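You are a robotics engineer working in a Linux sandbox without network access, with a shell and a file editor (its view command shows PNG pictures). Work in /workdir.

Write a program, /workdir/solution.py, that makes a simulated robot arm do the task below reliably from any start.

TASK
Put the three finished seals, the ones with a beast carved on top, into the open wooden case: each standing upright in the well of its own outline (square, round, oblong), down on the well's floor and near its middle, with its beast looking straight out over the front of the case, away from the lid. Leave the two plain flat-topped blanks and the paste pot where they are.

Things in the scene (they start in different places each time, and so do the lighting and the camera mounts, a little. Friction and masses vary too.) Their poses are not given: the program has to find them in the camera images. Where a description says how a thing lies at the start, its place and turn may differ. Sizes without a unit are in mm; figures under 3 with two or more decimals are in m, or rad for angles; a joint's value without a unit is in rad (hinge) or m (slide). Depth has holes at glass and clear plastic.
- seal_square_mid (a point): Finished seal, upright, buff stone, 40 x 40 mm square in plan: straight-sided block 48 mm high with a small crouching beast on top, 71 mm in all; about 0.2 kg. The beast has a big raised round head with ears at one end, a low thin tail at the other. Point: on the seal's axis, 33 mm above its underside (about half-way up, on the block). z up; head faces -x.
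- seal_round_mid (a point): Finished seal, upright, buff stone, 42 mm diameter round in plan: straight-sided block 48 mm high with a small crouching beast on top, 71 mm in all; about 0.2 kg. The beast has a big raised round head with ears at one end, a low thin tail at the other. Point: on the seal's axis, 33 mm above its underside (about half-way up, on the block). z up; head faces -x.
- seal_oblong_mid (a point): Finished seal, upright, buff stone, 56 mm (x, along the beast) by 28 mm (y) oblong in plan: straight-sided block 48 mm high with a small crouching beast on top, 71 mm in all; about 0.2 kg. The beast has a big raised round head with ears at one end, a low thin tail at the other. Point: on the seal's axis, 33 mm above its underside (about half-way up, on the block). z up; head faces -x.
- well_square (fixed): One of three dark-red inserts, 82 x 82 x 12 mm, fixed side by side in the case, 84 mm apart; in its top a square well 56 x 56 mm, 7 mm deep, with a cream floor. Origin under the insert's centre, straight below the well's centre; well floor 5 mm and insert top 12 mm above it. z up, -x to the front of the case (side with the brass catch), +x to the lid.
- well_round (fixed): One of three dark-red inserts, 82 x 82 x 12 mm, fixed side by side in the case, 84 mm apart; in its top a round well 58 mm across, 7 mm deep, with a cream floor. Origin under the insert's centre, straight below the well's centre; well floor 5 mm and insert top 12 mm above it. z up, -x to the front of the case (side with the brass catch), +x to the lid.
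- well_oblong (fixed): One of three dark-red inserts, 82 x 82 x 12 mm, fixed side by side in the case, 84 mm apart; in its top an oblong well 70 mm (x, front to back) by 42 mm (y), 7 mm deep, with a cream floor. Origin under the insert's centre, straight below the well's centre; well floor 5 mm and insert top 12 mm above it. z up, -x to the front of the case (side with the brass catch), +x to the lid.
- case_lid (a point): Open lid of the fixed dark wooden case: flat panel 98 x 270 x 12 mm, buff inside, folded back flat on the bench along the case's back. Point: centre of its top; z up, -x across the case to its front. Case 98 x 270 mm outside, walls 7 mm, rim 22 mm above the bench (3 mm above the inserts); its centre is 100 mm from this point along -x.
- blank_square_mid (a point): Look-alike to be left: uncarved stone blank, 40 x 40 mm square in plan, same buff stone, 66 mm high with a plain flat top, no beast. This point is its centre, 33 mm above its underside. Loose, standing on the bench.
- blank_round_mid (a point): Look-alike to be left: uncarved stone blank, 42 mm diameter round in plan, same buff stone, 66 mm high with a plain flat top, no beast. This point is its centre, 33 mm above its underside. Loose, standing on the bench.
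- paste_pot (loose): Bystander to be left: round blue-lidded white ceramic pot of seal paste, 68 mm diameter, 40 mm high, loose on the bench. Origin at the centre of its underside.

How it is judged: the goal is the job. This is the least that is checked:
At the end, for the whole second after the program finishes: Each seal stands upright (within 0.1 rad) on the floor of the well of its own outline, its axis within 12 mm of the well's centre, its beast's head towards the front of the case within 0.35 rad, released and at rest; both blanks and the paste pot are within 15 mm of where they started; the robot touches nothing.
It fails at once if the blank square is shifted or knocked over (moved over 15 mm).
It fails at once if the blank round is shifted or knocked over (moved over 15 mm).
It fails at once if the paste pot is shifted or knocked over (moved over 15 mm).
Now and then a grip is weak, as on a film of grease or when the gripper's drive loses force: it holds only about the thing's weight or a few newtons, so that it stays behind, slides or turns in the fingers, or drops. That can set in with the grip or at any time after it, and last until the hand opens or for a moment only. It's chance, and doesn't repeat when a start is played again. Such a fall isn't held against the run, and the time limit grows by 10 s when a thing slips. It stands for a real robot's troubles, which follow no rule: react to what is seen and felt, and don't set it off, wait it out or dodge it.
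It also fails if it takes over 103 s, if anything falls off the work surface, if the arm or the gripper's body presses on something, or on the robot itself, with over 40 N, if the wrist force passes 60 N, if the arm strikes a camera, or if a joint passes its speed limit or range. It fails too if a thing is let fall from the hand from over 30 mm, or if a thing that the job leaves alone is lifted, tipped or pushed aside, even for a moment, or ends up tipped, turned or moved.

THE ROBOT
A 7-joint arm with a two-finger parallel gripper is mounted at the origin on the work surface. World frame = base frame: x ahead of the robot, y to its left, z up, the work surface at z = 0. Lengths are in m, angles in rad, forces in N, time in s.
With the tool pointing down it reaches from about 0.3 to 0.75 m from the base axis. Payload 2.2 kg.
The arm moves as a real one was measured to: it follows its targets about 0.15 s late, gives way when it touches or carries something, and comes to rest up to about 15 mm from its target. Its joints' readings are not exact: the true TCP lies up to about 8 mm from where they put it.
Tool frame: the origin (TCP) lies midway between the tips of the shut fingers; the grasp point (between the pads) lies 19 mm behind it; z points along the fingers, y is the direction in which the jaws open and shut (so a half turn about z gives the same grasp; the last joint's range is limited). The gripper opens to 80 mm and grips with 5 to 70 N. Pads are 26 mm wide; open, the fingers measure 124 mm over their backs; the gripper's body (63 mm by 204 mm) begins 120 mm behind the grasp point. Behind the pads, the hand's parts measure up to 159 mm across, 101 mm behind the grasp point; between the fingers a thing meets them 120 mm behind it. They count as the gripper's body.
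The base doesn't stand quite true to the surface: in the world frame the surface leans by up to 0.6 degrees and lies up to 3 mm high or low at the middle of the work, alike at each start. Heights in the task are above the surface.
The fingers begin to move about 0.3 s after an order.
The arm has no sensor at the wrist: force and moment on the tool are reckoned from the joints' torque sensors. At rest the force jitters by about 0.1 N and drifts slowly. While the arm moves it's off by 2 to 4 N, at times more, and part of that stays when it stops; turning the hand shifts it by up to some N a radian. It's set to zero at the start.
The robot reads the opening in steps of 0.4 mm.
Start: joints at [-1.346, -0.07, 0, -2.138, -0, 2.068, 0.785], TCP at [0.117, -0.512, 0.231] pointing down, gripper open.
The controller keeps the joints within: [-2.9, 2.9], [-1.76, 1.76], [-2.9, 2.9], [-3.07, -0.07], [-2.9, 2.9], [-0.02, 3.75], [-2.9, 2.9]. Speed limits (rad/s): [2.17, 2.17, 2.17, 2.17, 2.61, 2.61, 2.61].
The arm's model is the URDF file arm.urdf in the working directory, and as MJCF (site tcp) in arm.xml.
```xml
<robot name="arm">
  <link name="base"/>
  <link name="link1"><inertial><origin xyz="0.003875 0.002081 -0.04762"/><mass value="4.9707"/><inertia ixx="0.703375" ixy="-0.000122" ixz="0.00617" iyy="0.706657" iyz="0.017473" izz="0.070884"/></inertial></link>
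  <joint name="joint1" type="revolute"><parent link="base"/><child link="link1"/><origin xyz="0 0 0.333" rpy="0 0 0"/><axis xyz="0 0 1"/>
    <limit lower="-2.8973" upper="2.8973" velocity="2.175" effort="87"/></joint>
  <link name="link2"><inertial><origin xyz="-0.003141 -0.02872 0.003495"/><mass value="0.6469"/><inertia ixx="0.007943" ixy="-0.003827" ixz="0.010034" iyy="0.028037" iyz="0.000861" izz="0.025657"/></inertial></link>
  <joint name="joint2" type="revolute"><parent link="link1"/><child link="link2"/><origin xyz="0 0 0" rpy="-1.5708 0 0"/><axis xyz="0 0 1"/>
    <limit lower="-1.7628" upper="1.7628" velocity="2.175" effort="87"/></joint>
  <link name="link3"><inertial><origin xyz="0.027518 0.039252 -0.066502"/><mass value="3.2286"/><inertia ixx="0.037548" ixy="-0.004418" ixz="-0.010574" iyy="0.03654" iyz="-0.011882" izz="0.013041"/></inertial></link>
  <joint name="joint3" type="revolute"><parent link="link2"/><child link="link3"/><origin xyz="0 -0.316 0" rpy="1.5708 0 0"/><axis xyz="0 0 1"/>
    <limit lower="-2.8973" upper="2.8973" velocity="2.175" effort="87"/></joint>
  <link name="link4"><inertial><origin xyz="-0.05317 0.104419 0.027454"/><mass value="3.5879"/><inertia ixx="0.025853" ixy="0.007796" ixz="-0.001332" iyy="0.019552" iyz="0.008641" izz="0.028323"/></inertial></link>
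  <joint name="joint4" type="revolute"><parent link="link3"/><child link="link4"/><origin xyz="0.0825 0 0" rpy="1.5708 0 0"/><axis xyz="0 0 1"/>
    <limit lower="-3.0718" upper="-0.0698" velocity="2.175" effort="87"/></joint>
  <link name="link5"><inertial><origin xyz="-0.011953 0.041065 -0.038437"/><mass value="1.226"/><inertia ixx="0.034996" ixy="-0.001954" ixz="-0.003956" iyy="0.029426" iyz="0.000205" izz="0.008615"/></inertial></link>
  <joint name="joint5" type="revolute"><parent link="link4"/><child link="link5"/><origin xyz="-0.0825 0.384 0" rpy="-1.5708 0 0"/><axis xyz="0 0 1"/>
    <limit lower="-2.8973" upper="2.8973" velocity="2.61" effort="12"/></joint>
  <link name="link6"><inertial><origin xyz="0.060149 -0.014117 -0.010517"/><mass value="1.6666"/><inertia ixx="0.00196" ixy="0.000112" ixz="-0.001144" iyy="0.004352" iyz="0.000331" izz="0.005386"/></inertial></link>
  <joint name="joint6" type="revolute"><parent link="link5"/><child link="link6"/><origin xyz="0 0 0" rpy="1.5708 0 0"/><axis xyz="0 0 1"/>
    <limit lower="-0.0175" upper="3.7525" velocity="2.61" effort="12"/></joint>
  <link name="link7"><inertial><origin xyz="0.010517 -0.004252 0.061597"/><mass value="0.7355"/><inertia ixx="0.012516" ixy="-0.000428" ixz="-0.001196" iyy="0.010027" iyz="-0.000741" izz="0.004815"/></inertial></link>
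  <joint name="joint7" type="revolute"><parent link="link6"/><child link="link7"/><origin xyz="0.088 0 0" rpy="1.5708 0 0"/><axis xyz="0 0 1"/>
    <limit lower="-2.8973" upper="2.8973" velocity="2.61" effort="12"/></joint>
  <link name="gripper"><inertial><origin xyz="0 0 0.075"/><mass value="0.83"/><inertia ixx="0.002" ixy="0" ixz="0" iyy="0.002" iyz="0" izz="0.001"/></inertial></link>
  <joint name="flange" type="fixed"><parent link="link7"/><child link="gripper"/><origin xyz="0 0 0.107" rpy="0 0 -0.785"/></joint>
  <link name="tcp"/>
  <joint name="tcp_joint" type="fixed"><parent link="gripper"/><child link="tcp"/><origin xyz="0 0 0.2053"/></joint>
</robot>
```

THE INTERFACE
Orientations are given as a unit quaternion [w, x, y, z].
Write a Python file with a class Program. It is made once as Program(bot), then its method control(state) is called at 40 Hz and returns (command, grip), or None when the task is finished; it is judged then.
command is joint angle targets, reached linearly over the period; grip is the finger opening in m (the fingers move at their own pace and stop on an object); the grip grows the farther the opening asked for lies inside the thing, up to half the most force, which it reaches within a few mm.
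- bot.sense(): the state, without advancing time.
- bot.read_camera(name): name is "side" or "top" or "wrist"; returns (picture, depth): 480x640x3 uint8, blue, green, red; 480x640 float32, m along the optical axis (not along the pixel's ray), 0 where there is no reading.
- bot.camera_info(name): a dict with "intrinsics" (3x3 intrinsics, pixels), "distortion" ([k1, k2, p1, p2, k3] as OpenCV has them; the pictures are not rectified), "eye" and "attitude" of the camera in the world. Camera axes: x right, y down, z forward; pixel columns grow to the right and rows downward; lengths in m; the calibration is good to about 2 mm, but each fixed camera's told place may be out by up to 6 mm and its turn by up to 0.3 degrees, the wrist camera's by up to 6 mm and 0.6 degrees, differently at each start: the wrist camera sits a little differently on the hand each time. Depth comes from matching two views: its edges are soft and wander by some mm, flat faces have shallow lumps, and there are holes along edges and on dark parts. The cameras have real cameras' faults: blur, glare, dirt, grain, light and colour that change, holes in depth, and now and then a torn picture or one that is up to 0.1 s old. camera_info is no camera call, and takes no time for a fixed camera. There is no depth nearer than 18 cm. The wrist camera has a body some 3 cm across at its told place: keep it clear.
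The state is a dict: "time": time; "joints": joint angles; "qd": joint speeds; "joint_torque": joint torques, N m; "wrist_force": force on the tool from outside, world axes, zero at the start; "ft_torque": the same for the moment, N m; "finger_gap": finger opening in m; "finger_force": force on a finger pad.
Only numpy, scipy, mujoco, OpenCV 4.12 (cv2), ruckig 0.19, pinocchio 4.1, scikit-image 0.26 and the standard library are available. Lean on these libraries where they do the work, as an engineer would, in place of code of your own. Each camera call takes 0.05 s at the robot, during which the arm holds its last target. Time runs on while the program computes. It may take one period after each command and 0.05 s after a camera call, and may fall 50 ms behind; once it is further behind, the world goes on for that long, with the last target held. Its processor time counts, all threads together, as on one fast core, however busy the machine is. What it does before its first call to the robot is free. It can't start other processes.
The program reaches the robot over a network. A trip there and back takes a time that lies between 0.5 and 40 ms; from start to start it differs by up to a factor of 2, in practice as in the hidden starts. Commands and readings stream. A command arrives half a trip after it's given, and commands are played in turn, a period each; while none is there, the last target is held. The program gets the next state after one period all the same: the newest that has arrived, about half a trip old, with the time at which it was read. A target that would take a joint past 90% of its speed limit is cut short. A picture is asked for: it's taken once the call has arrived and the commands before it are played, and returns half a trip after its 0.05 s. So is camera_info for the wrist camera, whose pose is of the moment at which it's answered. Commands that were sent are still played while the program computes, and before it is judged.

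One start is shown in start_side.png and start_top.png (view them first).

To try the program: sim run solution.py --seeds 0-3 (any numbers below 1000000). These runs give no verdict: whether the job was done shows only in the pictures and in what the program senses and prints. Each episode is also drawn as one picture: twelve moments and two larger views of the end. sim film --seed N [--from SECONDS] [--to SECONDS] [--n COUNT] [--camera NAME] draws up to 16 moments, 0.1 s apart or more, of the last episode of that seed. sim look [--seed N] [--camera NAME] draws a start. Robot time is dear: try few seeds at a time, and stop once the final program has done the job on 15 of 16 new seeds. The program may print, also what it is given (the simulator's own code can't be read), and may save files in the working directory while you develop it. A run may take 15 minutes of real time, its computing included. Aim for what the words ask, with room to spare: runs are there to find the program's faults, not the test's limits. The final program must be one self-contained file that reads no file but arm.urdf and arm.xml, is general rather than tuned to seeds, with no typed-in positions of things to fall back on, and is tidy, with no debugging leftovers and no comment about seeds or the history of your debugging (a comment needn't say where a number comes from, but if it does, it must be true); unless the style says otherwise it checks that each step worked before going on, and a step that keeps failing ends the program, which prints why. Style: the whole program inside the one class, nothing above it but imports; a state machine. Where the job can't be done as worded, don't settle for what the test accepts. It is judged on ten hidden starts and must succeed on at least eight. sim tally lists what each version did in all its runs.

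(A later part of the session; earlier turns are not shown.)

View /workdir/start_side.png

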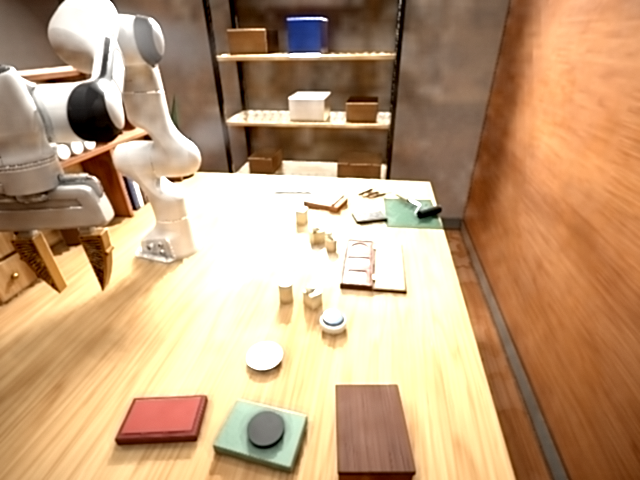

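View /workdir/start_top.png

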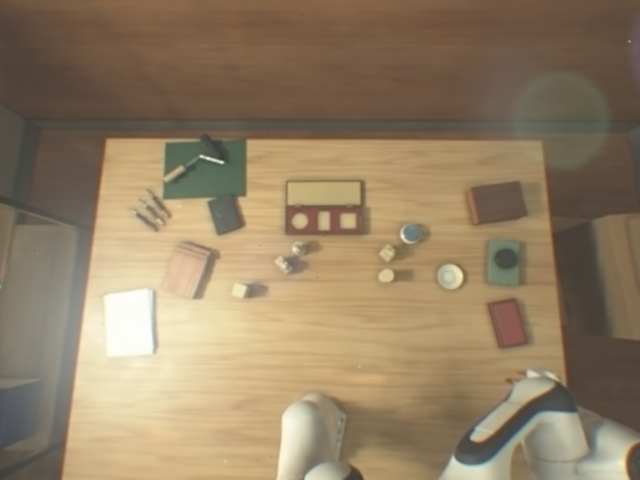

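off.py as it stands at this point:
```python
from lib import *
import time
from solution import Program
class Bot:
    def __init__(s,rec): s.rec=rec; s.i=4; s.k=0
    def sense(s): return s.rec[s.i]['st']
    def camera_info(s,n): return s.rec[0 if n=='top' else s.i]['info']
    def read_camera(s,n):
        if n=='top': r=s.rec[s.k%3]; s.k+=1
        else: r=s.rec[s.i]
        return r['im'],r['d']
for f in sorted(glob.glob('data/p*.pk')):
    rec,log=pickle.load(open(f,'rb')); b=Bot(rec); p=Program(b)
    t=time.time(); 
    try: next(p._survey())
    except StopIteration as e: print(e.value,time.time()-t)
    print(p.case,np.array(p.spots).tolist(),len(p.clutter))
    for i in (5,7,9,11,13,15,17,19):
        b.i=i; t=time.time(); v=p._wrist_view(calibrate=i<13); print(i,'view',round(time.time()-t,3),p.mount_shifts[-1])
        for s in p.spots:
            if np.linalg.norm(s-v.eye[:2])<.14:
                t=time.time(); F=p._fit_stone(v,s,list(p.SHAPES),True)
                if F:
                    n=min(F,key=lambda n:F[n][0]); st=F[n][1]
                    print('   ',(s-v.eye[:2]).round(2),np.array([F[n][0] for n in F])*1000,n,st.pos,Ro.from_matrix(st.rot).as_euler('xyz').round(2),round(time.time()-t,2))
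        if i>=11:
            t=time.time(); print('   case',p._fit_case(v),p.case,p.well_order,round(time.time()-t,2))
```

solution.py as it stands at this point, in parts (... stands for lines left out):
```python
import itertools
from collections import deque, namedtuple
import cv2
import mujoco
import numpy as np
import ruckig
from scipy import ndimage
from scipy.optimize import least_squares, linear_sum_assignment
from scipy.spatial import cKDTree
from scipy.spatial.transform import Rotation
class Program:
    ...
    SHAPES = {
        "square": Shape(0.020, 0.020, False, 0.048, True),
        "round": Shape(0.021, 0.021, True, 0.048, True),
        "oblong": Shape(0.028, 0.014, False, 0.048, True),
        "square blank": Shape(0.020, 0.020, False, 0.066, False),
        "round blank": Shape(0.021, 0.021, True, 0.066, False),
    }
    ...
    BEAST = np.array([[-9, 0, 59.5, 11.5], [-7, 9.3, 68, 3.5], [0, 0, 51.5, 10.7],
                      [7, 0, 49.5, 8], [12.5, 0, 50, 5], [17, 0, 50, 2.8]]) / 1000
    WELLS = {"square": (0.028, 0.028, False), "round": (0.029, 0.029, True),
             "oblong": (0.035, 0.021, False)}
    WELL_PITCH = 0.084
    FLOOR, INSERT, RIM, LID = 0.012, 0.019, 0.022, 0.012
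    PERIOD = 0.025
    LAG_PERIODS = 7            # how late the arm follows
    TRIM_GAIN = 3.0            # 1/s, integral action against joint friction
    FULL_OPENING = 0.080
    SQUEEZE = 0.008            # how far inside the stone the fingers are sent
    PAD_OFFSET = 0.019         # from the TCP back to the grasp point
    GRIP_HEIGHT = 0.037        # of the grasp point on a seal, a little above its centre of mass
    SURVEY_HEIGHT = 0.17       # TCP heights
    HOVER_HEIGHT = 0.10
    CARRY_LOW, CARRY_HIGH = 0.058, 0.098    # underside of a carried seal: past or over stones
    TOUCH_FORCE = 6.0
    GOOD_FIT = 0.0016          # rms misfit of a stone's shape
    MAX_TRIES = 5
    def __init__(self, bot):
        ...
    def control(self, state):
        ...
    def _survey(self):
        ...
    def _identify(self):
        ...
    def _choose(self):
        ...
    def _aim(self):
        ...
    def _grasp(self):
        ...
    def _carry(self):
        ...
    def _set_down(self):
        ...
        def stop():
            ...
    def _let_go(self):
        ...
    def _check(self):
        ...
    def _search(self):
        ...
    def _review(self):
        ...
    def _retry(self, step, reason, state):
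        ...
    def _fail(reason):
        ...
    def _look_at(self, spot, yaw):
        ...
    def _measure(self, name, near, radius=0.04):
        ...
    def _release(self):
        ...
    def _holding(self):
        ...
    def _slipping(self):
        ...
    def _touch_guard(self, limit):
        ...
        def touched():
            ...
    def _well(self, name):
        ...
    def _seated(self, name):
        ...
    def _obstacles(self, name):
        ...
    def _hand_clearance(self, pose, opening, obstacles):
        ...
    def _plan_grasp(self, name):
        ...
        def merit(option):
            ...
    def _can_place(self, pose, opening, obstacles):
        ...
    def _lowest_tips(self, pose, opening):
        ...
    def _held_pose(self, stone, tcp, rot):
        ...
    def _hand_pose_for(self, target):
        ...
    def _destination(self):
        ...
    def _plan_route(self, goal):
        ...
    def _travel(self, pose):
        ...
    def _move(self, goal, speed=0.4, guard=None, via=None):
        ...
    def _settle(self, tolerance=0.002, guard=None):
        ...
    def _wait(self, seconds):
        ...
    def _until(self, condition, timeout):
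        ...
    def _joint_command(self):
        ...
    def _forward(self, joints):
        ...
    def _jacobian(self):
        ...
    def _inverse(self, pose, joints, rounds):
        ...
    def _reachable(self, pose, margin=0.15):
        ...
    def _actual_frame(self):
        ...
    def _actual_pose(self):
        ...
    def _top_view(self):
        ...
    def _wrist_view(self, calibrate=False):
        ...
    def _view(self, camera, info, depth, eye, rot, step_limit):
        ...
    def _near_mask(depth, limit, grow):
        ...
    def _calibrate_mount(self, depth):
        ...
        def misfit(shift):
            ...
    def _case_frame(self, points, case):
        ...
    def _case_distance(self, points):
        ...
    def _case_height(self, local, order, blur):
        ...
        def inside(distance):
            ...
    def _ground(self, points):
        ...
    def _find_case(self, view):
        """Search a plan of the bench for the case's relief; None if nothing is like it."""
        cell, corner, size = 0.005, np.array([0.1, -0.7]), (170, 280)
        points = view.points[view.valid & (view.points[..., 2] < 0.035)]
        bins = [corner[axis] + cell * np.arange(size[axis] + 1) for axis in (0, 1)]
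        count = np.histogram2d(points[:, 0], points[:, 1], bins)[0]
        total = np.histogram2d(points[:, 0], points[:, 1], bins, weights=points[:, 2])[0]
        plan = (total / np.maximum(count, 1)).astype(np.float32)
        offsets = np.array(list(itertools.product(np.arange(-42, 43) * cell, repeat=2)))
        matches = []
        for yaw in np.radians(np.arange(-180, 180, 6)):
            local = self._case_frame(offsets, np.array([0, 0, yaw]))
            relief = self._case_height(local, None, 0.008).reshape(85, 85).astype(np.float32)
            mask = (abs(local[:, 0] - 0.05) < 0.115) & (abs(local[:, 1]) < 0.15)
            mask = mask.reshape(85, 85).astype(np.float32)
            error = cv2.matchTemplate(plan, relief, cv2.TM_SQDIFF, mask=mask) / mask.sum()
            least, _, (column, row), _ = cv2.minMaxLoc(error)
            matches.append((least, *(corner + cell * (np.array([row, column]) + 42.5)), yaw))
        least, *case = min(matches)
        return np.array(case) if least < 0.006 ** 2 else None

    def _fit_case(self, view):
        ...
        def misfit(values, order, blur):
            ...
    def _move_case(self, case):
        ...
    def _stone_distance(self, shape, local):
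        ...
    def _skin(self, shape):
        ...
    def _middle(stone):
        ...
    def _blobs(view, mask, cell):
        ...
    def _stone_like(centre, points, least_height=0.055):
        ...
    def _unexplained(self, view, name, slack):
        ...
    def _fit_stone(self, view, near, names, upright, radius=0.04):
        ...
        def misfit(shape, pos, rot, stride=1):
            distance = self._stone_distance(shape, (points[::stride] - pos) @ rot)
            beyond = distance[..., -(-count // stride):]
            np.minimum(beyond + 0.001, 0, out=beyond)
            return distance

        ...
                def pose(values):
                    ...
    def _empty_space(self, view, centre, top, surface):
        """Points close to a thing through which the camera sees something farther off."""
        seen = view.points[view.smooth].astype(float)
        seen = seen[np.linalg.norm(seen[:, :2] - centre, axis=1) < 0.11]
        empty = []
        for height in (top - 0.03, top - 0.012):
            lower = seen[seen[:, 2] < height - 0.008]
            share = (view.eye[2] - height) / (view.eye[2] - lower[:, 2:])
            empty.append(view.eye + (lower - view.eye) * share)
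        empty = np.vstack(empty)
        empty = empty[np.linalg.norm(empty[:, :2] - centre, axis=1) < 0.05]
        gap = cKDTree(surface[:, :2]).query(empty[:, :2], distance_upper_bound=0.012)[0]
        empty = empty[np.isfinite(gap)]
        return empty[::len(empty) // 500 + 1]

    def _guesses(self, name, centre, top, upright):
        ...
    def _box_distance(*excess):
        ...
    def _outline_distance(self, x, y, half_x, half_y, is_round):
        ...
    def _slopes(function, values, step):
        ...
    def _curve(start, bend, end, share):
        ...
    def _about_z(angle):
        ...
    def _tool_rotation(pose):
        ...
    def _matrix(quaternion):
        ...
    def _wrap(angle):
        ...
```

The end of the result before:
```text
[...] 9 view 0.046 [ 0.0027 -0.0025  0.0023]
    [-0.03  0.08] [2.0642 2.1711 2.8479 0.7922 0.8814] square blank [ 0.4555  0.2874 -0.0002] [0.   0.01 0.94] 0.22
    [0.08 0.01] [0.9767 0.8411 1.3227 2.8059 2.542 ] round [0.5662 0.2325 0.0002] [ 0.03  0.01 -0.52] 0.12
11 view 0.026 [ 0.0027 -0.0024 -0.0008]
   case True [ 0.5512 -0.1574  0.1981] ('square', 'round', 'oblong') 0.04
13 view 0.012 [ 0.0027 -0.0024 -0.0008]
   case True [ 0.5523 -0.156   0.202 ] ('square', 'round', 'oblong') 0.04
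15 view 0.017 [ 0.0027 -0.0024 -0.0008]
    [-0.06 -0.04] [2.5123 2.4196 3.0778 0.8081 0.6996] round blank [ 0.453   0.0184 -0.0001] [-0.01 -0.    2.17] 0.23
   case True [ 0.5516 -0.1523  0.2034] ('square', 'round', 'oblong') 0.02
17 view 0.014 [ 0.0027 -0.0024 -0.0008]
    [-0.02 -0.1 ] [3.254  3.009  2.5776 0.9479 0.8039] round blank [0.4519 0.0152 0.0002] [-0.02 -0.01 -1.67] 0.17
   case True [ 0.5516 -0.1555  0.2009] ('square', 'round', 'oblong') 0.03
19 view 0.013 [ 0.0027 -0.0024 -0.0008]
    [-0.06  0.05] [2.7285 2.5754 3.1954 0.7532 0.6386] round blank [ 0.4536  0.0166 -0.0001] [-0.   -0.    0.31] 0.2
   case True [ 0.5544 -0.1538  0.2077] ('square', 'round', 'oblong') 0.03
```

```bash
cd /workdir; python - <<'E'
s=open('solution.py').read()
s=s.replace("0.005, np.array([0.1, -0.7]), (170, 280)","0.008, np.array([0.1, -0.7]), (106, 175)")
s=s.replace("np.arange(-42, 43) * cell","np.arange(-26, 27) * cell").replace("reshape(85, 85)","reshape(53, 53)").replace("+ 42.5)","+ 26.5)").replace("(local, None, 0.008)","(local, None, 0.012)")
s=s.replace("np.minimum(beyond + 0.001, 0, out=beyond)","np.minimum(2 * (beyond + 0.0005), 0, out=beyond)")
s=s.replace("distance_upper_bound=0.012)[0]\n        empty","distance_upper_bound=0.009)[0]\n        empty")
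open('solution.py','w').write(s)
E
OMP_NUM_THREADS=1 python off.py | grep -E "identify|^\[|  \[" | cut -c1-130
cat > wrap.txt <<'E'

import pickle,os,time as _t
np.set_printoptions(precision=4,suppress=True,linewidth=200)
Base=Program
class Program(Base):
    def __init__(s,bot):
        s.pics=[];s.trace=[];s.last=None;s.tag=f'{_t.time():.0f}_{os.getpid()}'
        rc=bot.read_camera
        class B:
            sense=staticmethod(bot.sense); camera_info=staticmethod(bot.camera_info)
            @staticmethod
            def read_camera(n):
                r=rc(n); s.pics.append(dict(n=n,im=r[0],d=r[1],st=s.sensed,state=s.state,info=s.lens if n=='wrist' else bot.camera_info(n),stones={k:tuple(v) for k,v in s.stones.items()},case=s.case,order=s.well_order,seal=s.seal,shifts=list(s.mount_shifts))); return r
        super().__init__(B); print('tag',s.tag)
    def _fit_stone(s,view,near,names,upright,radius=.04):
        F=super()._fit_stone(view,near,names,upright,radius)
        if F:
            n=min(F,key=lambda n:F[n][0]); st=F[n][1]; x=''
            if s.well_order and s._case_distance(st.pos[None])[0]<0:
                w=s._well(n); x=f'WELL off {((st.pos-w.pos)@w.rot*1000).round(1)} yaw {Rotation.from_matrix(w.rot.T@st.rot).as_euler("xyz").round(3)}'
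            print(f'      fit[{len(s.pics)-1}]',s.state,n,(np.array([F[k][0] for k in F])*1000).round(2),st.pos,Rotation.from_matrix(st.rot).as_euler('xyz').round(2),x)
        else: print(f'      fit[{len(s.pics)-1}] none',names[0])
        return F
    def _fit_case(s,v):
        c=s.case.copy(); r=super()._fit_case(v)
        if not r or s.state=='identify': print('      case',r,s.case,s.case-c,s.well_order)
        return r
    def _release(s):
        print('      release: z',round(s._actual_pose()[2],4),'vs goal',(s._actual_pose()-s._hand_pose_for(s.target))[:3] if s.target is not None and s._hand_pose_for(s.target) is not None else None,'F',s.sensed['wrist_force'].round(1),'gap',round(s.sensed['finger_gap'],4),round(s.sensed['finger_force'],1))
        yield from super()._release()
    def _plan_route(s,g):
        r=super()._plan_route(g); print('      route',s.pose[:2],r,g); return r
    def control(s,st):
        r=super().control(st)
        s.trace.append((st,s.state,s.pose.copy(),s._actual_frame(),s.grip,s.trim.copy()))
        if s.state!=s.last:
            x=''
            if s.state=='grasp': x=f'{s.plan.pose} w {s.plan.width} open {s.plan.opening:.3f} clear {s.plan.clearance:.4f} turn {s.plan.turn:.2f} lean {s.plan.lean:.2f}'
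            if s.state=='carry': x=f'in hand {s.in_hand.pos} gap {st["finger_gap"]:.4f} f {st["finger_force"]:.1f}'
            if s.state=='let_go': x=f'!!!!!! gap {st["finger_gap"]:.4f} f {st["finger_force"]:.1f} {s.pose}'
            print(f'{st["time"]:6.2f}',s.state,s.seal,x); s.last=s.state
        if r is None:
            print('mount',np.median(s.mount_shifts,0) if s.mount_shifts else None,s.tries)
            pickle.dump((s.pics,s.trace),open(f'data/r{s.tag}.pk','wb'))
        return r
E
cat solution.py wrap.txt > dbg.py; sim run dbg.py --seeds 0-1
```

```text
identify 1.6732661724090576
[ 0.6    -0.024  -0.1047] [[0.35769300162792206, -0.23975084722042084], [0.4063732326030731, -0.020249054883606732], [0.4102865606
    [-0.14 -0.03] [1.3651 0.8046 1.8731 2.7475 2.7609] round [ 0.3561 -0.2547  0.0003] [0.01 0.   1.07] 0.11
    [-0.09 -0.04] [2.8608 2.8322 3.3956 0.6981 0.9847] square blank [ 0.4061 -0.0372 -0.0001] [-0.01 -0.01 -0.43] 0.17
    [-0.08  0.08] [2.4319 2.523  2.7642 0.8556 0.7438] round blank [ 0.4065  0.0814 -0.0001] [ 0.   -0.01 -1.09] 0.2
    [-0.   -0.05] [1.965  2.0031 0.7549 3.1866 2.6906] oblong [ 0.4907 -0.0404  0.0002] [0.02 0.01 1.82] 0.11
    [-0.07 -0.11] [2.1862 2.0686 3.2563 1.0791 0.7818] round blank [ 0.4137  0.0829 -0.0003] [ 0.01 -0.   -1.52] 0.15
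    [-0.08 -0.04] [0.8536 1.1065 2.0367 2.9046 2.5438] square [ 0.4051  0.1598 -0.    ] [-0.01 -0.01 -0.94] 0.11
    [-0.11  0.04] [2.4838 2.105  3.1193 1.0027 0.7247] round blank [ 0.4089  0.0843 -0.    ] [ 0.    0.01 -0.36] 0.22
    [-0.03 -0.09] [2.199  2.2815 0.8353 3.5747 3.2209] oblong [ 0.494  -0.0362 -0.0002] [-0.   -0.01  1.89] 0.12
    [-0.07 -0.02] [2.5475 2.5351 2.969  0.8989 0.6997] round blank [0.4101 0.0812 0.    ] [ 0.01 -0.   -1.74] 0.27
    [-0.08  0.06] [0.8192 1.296  1.7269 3.086  2.9995] square [ 0.4016  0.1591 -0.0001] [-0.01 -0.   -0.92] 0.16
    [-0.11 -0.  ] [1.8207 2.2036 2.3501 0.6429 1.4391] square blank [ 0.41   -0.0363 -0.0001] [-0.01  0.01 -0.41] 0.24
    [-0.02 -0.01] [2.1276 2.2251 0.8346 3.1282 3.102 ] oblong [ 0.4951 -0.0379  0.    ] [0.   0.01 1.88] 0.11
identify 1.3261210918426514
[0.608 0.152 0.   ] [[0.4278034567832947, 0.30271247029304504], [0.47145867347717285, -0.13754623755812645], [0.4777378886938095, 
    [-0.02  0.06] [2.592  2.9168 2.9087 0.8183 0.7359] round blank [ 0.4554 -0.1415  0.0003] [-0.01  0.   -2.57] 0.25
    [-0.02 -0.02] [1.0066 0.7539 1.2122 2.3635 2.2759] round [ 0.468  -0.0037  0.0004] [0.   0.03 1.96] 0.18
    [0.  0.1] [0.8634 1.1149 2.2658 3.0673 2.8202] square [0.4865 0.1152 0.0007] [ 0.    0.02 -0.23] 0.2
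    [-0.06  0.08] [2.7629 2.8178 2.6792 0.8046 1.1178] square blank [0.4219 0.2893 0.0003] [-0.01 -0.01  0.01] 0.21
    [ 0.01 -0.1 ] [0.8475 1.1444 2.0697 2.9641 3.5957] square [0.4916 0.1124 0.0002] [-0.02  0.02 -0.24] 0.15
    [-0.05 -0.07] [0.9461 0.8128 1.7931 2.7315 2.7621] round [ 0.468  -0.0004  0.0006] [0.01 0.01 1.88] 0.12
    [-0.03  0.05] [0.7924 1.112  1.5817 2.7887 3.1401] square [0.4881 0.1176 0.0003] [ 0.    0.01 -0.21] 0.1
    [ 0.   -0.12] [1.2601 0.8377 1.6982 2.9675 3.1028] round [0.4694 0.0001 0.0002] [ 0.   -0.02  1.98] 0.21
    [ 0.02 -0.  ] [0.8612 1.0759 1.7242 3.4127 3.9844] square [0.4889 0.1151 0.0005] [-0.01  0.02 -0.2 ] 0.15
    [-0.04  0.02] [0.9063 0.692  1.7636 3.251  4.1078] round [ 0.4684 -0.0011  0.0007] [0.02 0.02 1.91] 0.13
identify 1.0323858261108398
[ 0.56   -0.152   0.2094] [[0.3916984051465988, -0.23009466379880905], [0.4591901898384094, 0.026366814970970154], [0.459887504577
    [-0.1  -0.03] [0.8836 1.091  1.6398 3.2318 3.2587] square [ 0.3773 -0.2369  0.0001] [-0.02 -0.01 -1.78] 0.15
    [-0.03  0.  ] [3.3777 3.141  3.3348 0.8257 0.7685] round blank [0.4495 0.0131 0.0001] [-0.   -0.01 -0.72] 0.22
    [-0.03  0.08] [2.0694 2.1083 3.1675 0.8096 0.8811] square blank [ 0.4561  0.2879 -0.0002] [0.   0.01 0.97] 0.26
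    [0.08 0.01] [1.0261 0.8411 1.5231 2.9372 2.6345] round [0.5662 0.2325 0.0002] [ 0.03  0.01 -0.52] 0.17
    [-0.06 -0.04] [2.518  2.4532 3.0414 0.8937 0.6997] round blank [ 0.453   0.0183 -0.0001] [-0.01  0.01  2.99] 0.26
    [-0.02 -0.1 ] [3.2537 3.0091 2.4492 0.9519 0.804 ] round blank [0.4519 0.0152 0.0002] [-0.03 -0.   -1.58] 0.21
    [-0.06  0.05] [2.63   2.6003 3.0123 0.8311 0.639 ] round blank [ 0.4536  0.0166 -0.0001] [ 0.   -0.   -2.49] 0.2
seed 0: stopped at 13.37 s: the program stopped with an error, or used up its computing time (13.37 s, 1.2 s of it while the program computed)
  peaks (forces smoothed over 0.04 s; joint_speed as a share of its limit): {'wrist_N': 2.4, 'joint_speed': 0.64}
  printed:
    Traceback (most recent call last):
      File "/workdir/dbg.py", line 978, in control
        r=super().control(st)
      File "/workdir/dbg.py", line 111, in control
        next(self.steps)
        ~~~~^^^^^^^^^^^^
    TypeError: 'str' object is not an iterator
    tag 1799223432_7548
      0.01 identify None 
          fit[3] identify square [0.81 1.05 1.64 3.17 2.91] [ 0.3771 -0.2312  0.    ] [-0.01  0.02 -1.72] 
          fit[4] identify oblong [2.12 2.18 0.8  3.5  3.2 ] [ 0.5407 -0.3964  0.0002] [-0.    0.02  0.74] 
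          fit[5] identify round blank [2.85 3.76 3.62 1.02 0.71] [0.4492 0.0149 0.    ] [ 0.01 -0.    2.99] 
          fit[6] identify round [0.99 0.79 1.71 2.77 2.61] [0.5636 0.2282 0.0001] [-0.01  0.01 -0.53] 
          fit[7] identify square blank [2.07 2.7  3.93 0.74 0.82] [ 0.4573  0.291  -0.    ] [-0.   -0.    0.44] 
          case True [ 0.5427 -0.1553  0.204 ] [-0.0173 -0.0033 -0.0054] ('square', 'round', 'oblong')
seed 1: stopped at 7.26 s: the program stopped with an error, or used up its computing time (7.26 s, 1.64 s of it while the program computed)
  peaks (forces smoothed over 0.04 s; joint_speed as a share of its limit): {'wrist_N': 2.28, 'joint_speed': 0.55}
  printed:
    Traceback (most recent call last):
      File "/workdir/dbg.py", line 978, in control
        r=super().control(st)
      File "/workdir/dbg.py", line 111, in control
        next(self.steps)
        ~~~~^^^^^^^^^^^^
    TypeError: 'str' object is not an iterator
    tag 1799223432_7549
      0.01 identify None 
          fit[3] identify round [0.97 0.82 1.83 3.28 2.48] [ 0.3551 -0.2514  0.    ] [-0.    0.03  1.05] 
          fit[4] identify square blank [1.92 2.14 2.05 0.75 1.23] [ 0.4106 -0.0352 -0.0001] [ 0.    0.02 -0.42] 
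          fit[4] identify oblong [2.17 2.1  0.81 3.65 3.58] [ 0.4934 -0.0373  0.0001] [0.02 0.01 1.82] 
          fit[4] identify round blank [3.53 3.32 3.24 1.07 0.79] [ 0.4081  0.0876 -0.0001] [ 0.01 -0.   -0.91] 
          fit[4] identify square [0.81 1.31 1.48 2.9  3.6 ] [ 0.4012  0.1618 -0.0001] [-0.   -0.01 -0.86] 
          case True [ 0.6006 -0.0367 -0.1016] [ 0.0006 -0.0127  0.0031] ('square', 'oblong', 'round')
seed 0 drawn, picture: /workdir/pics/film_5_0.png
seed 1 drawn, picture: /workdir/pics/film_5_1.png
2 run
```

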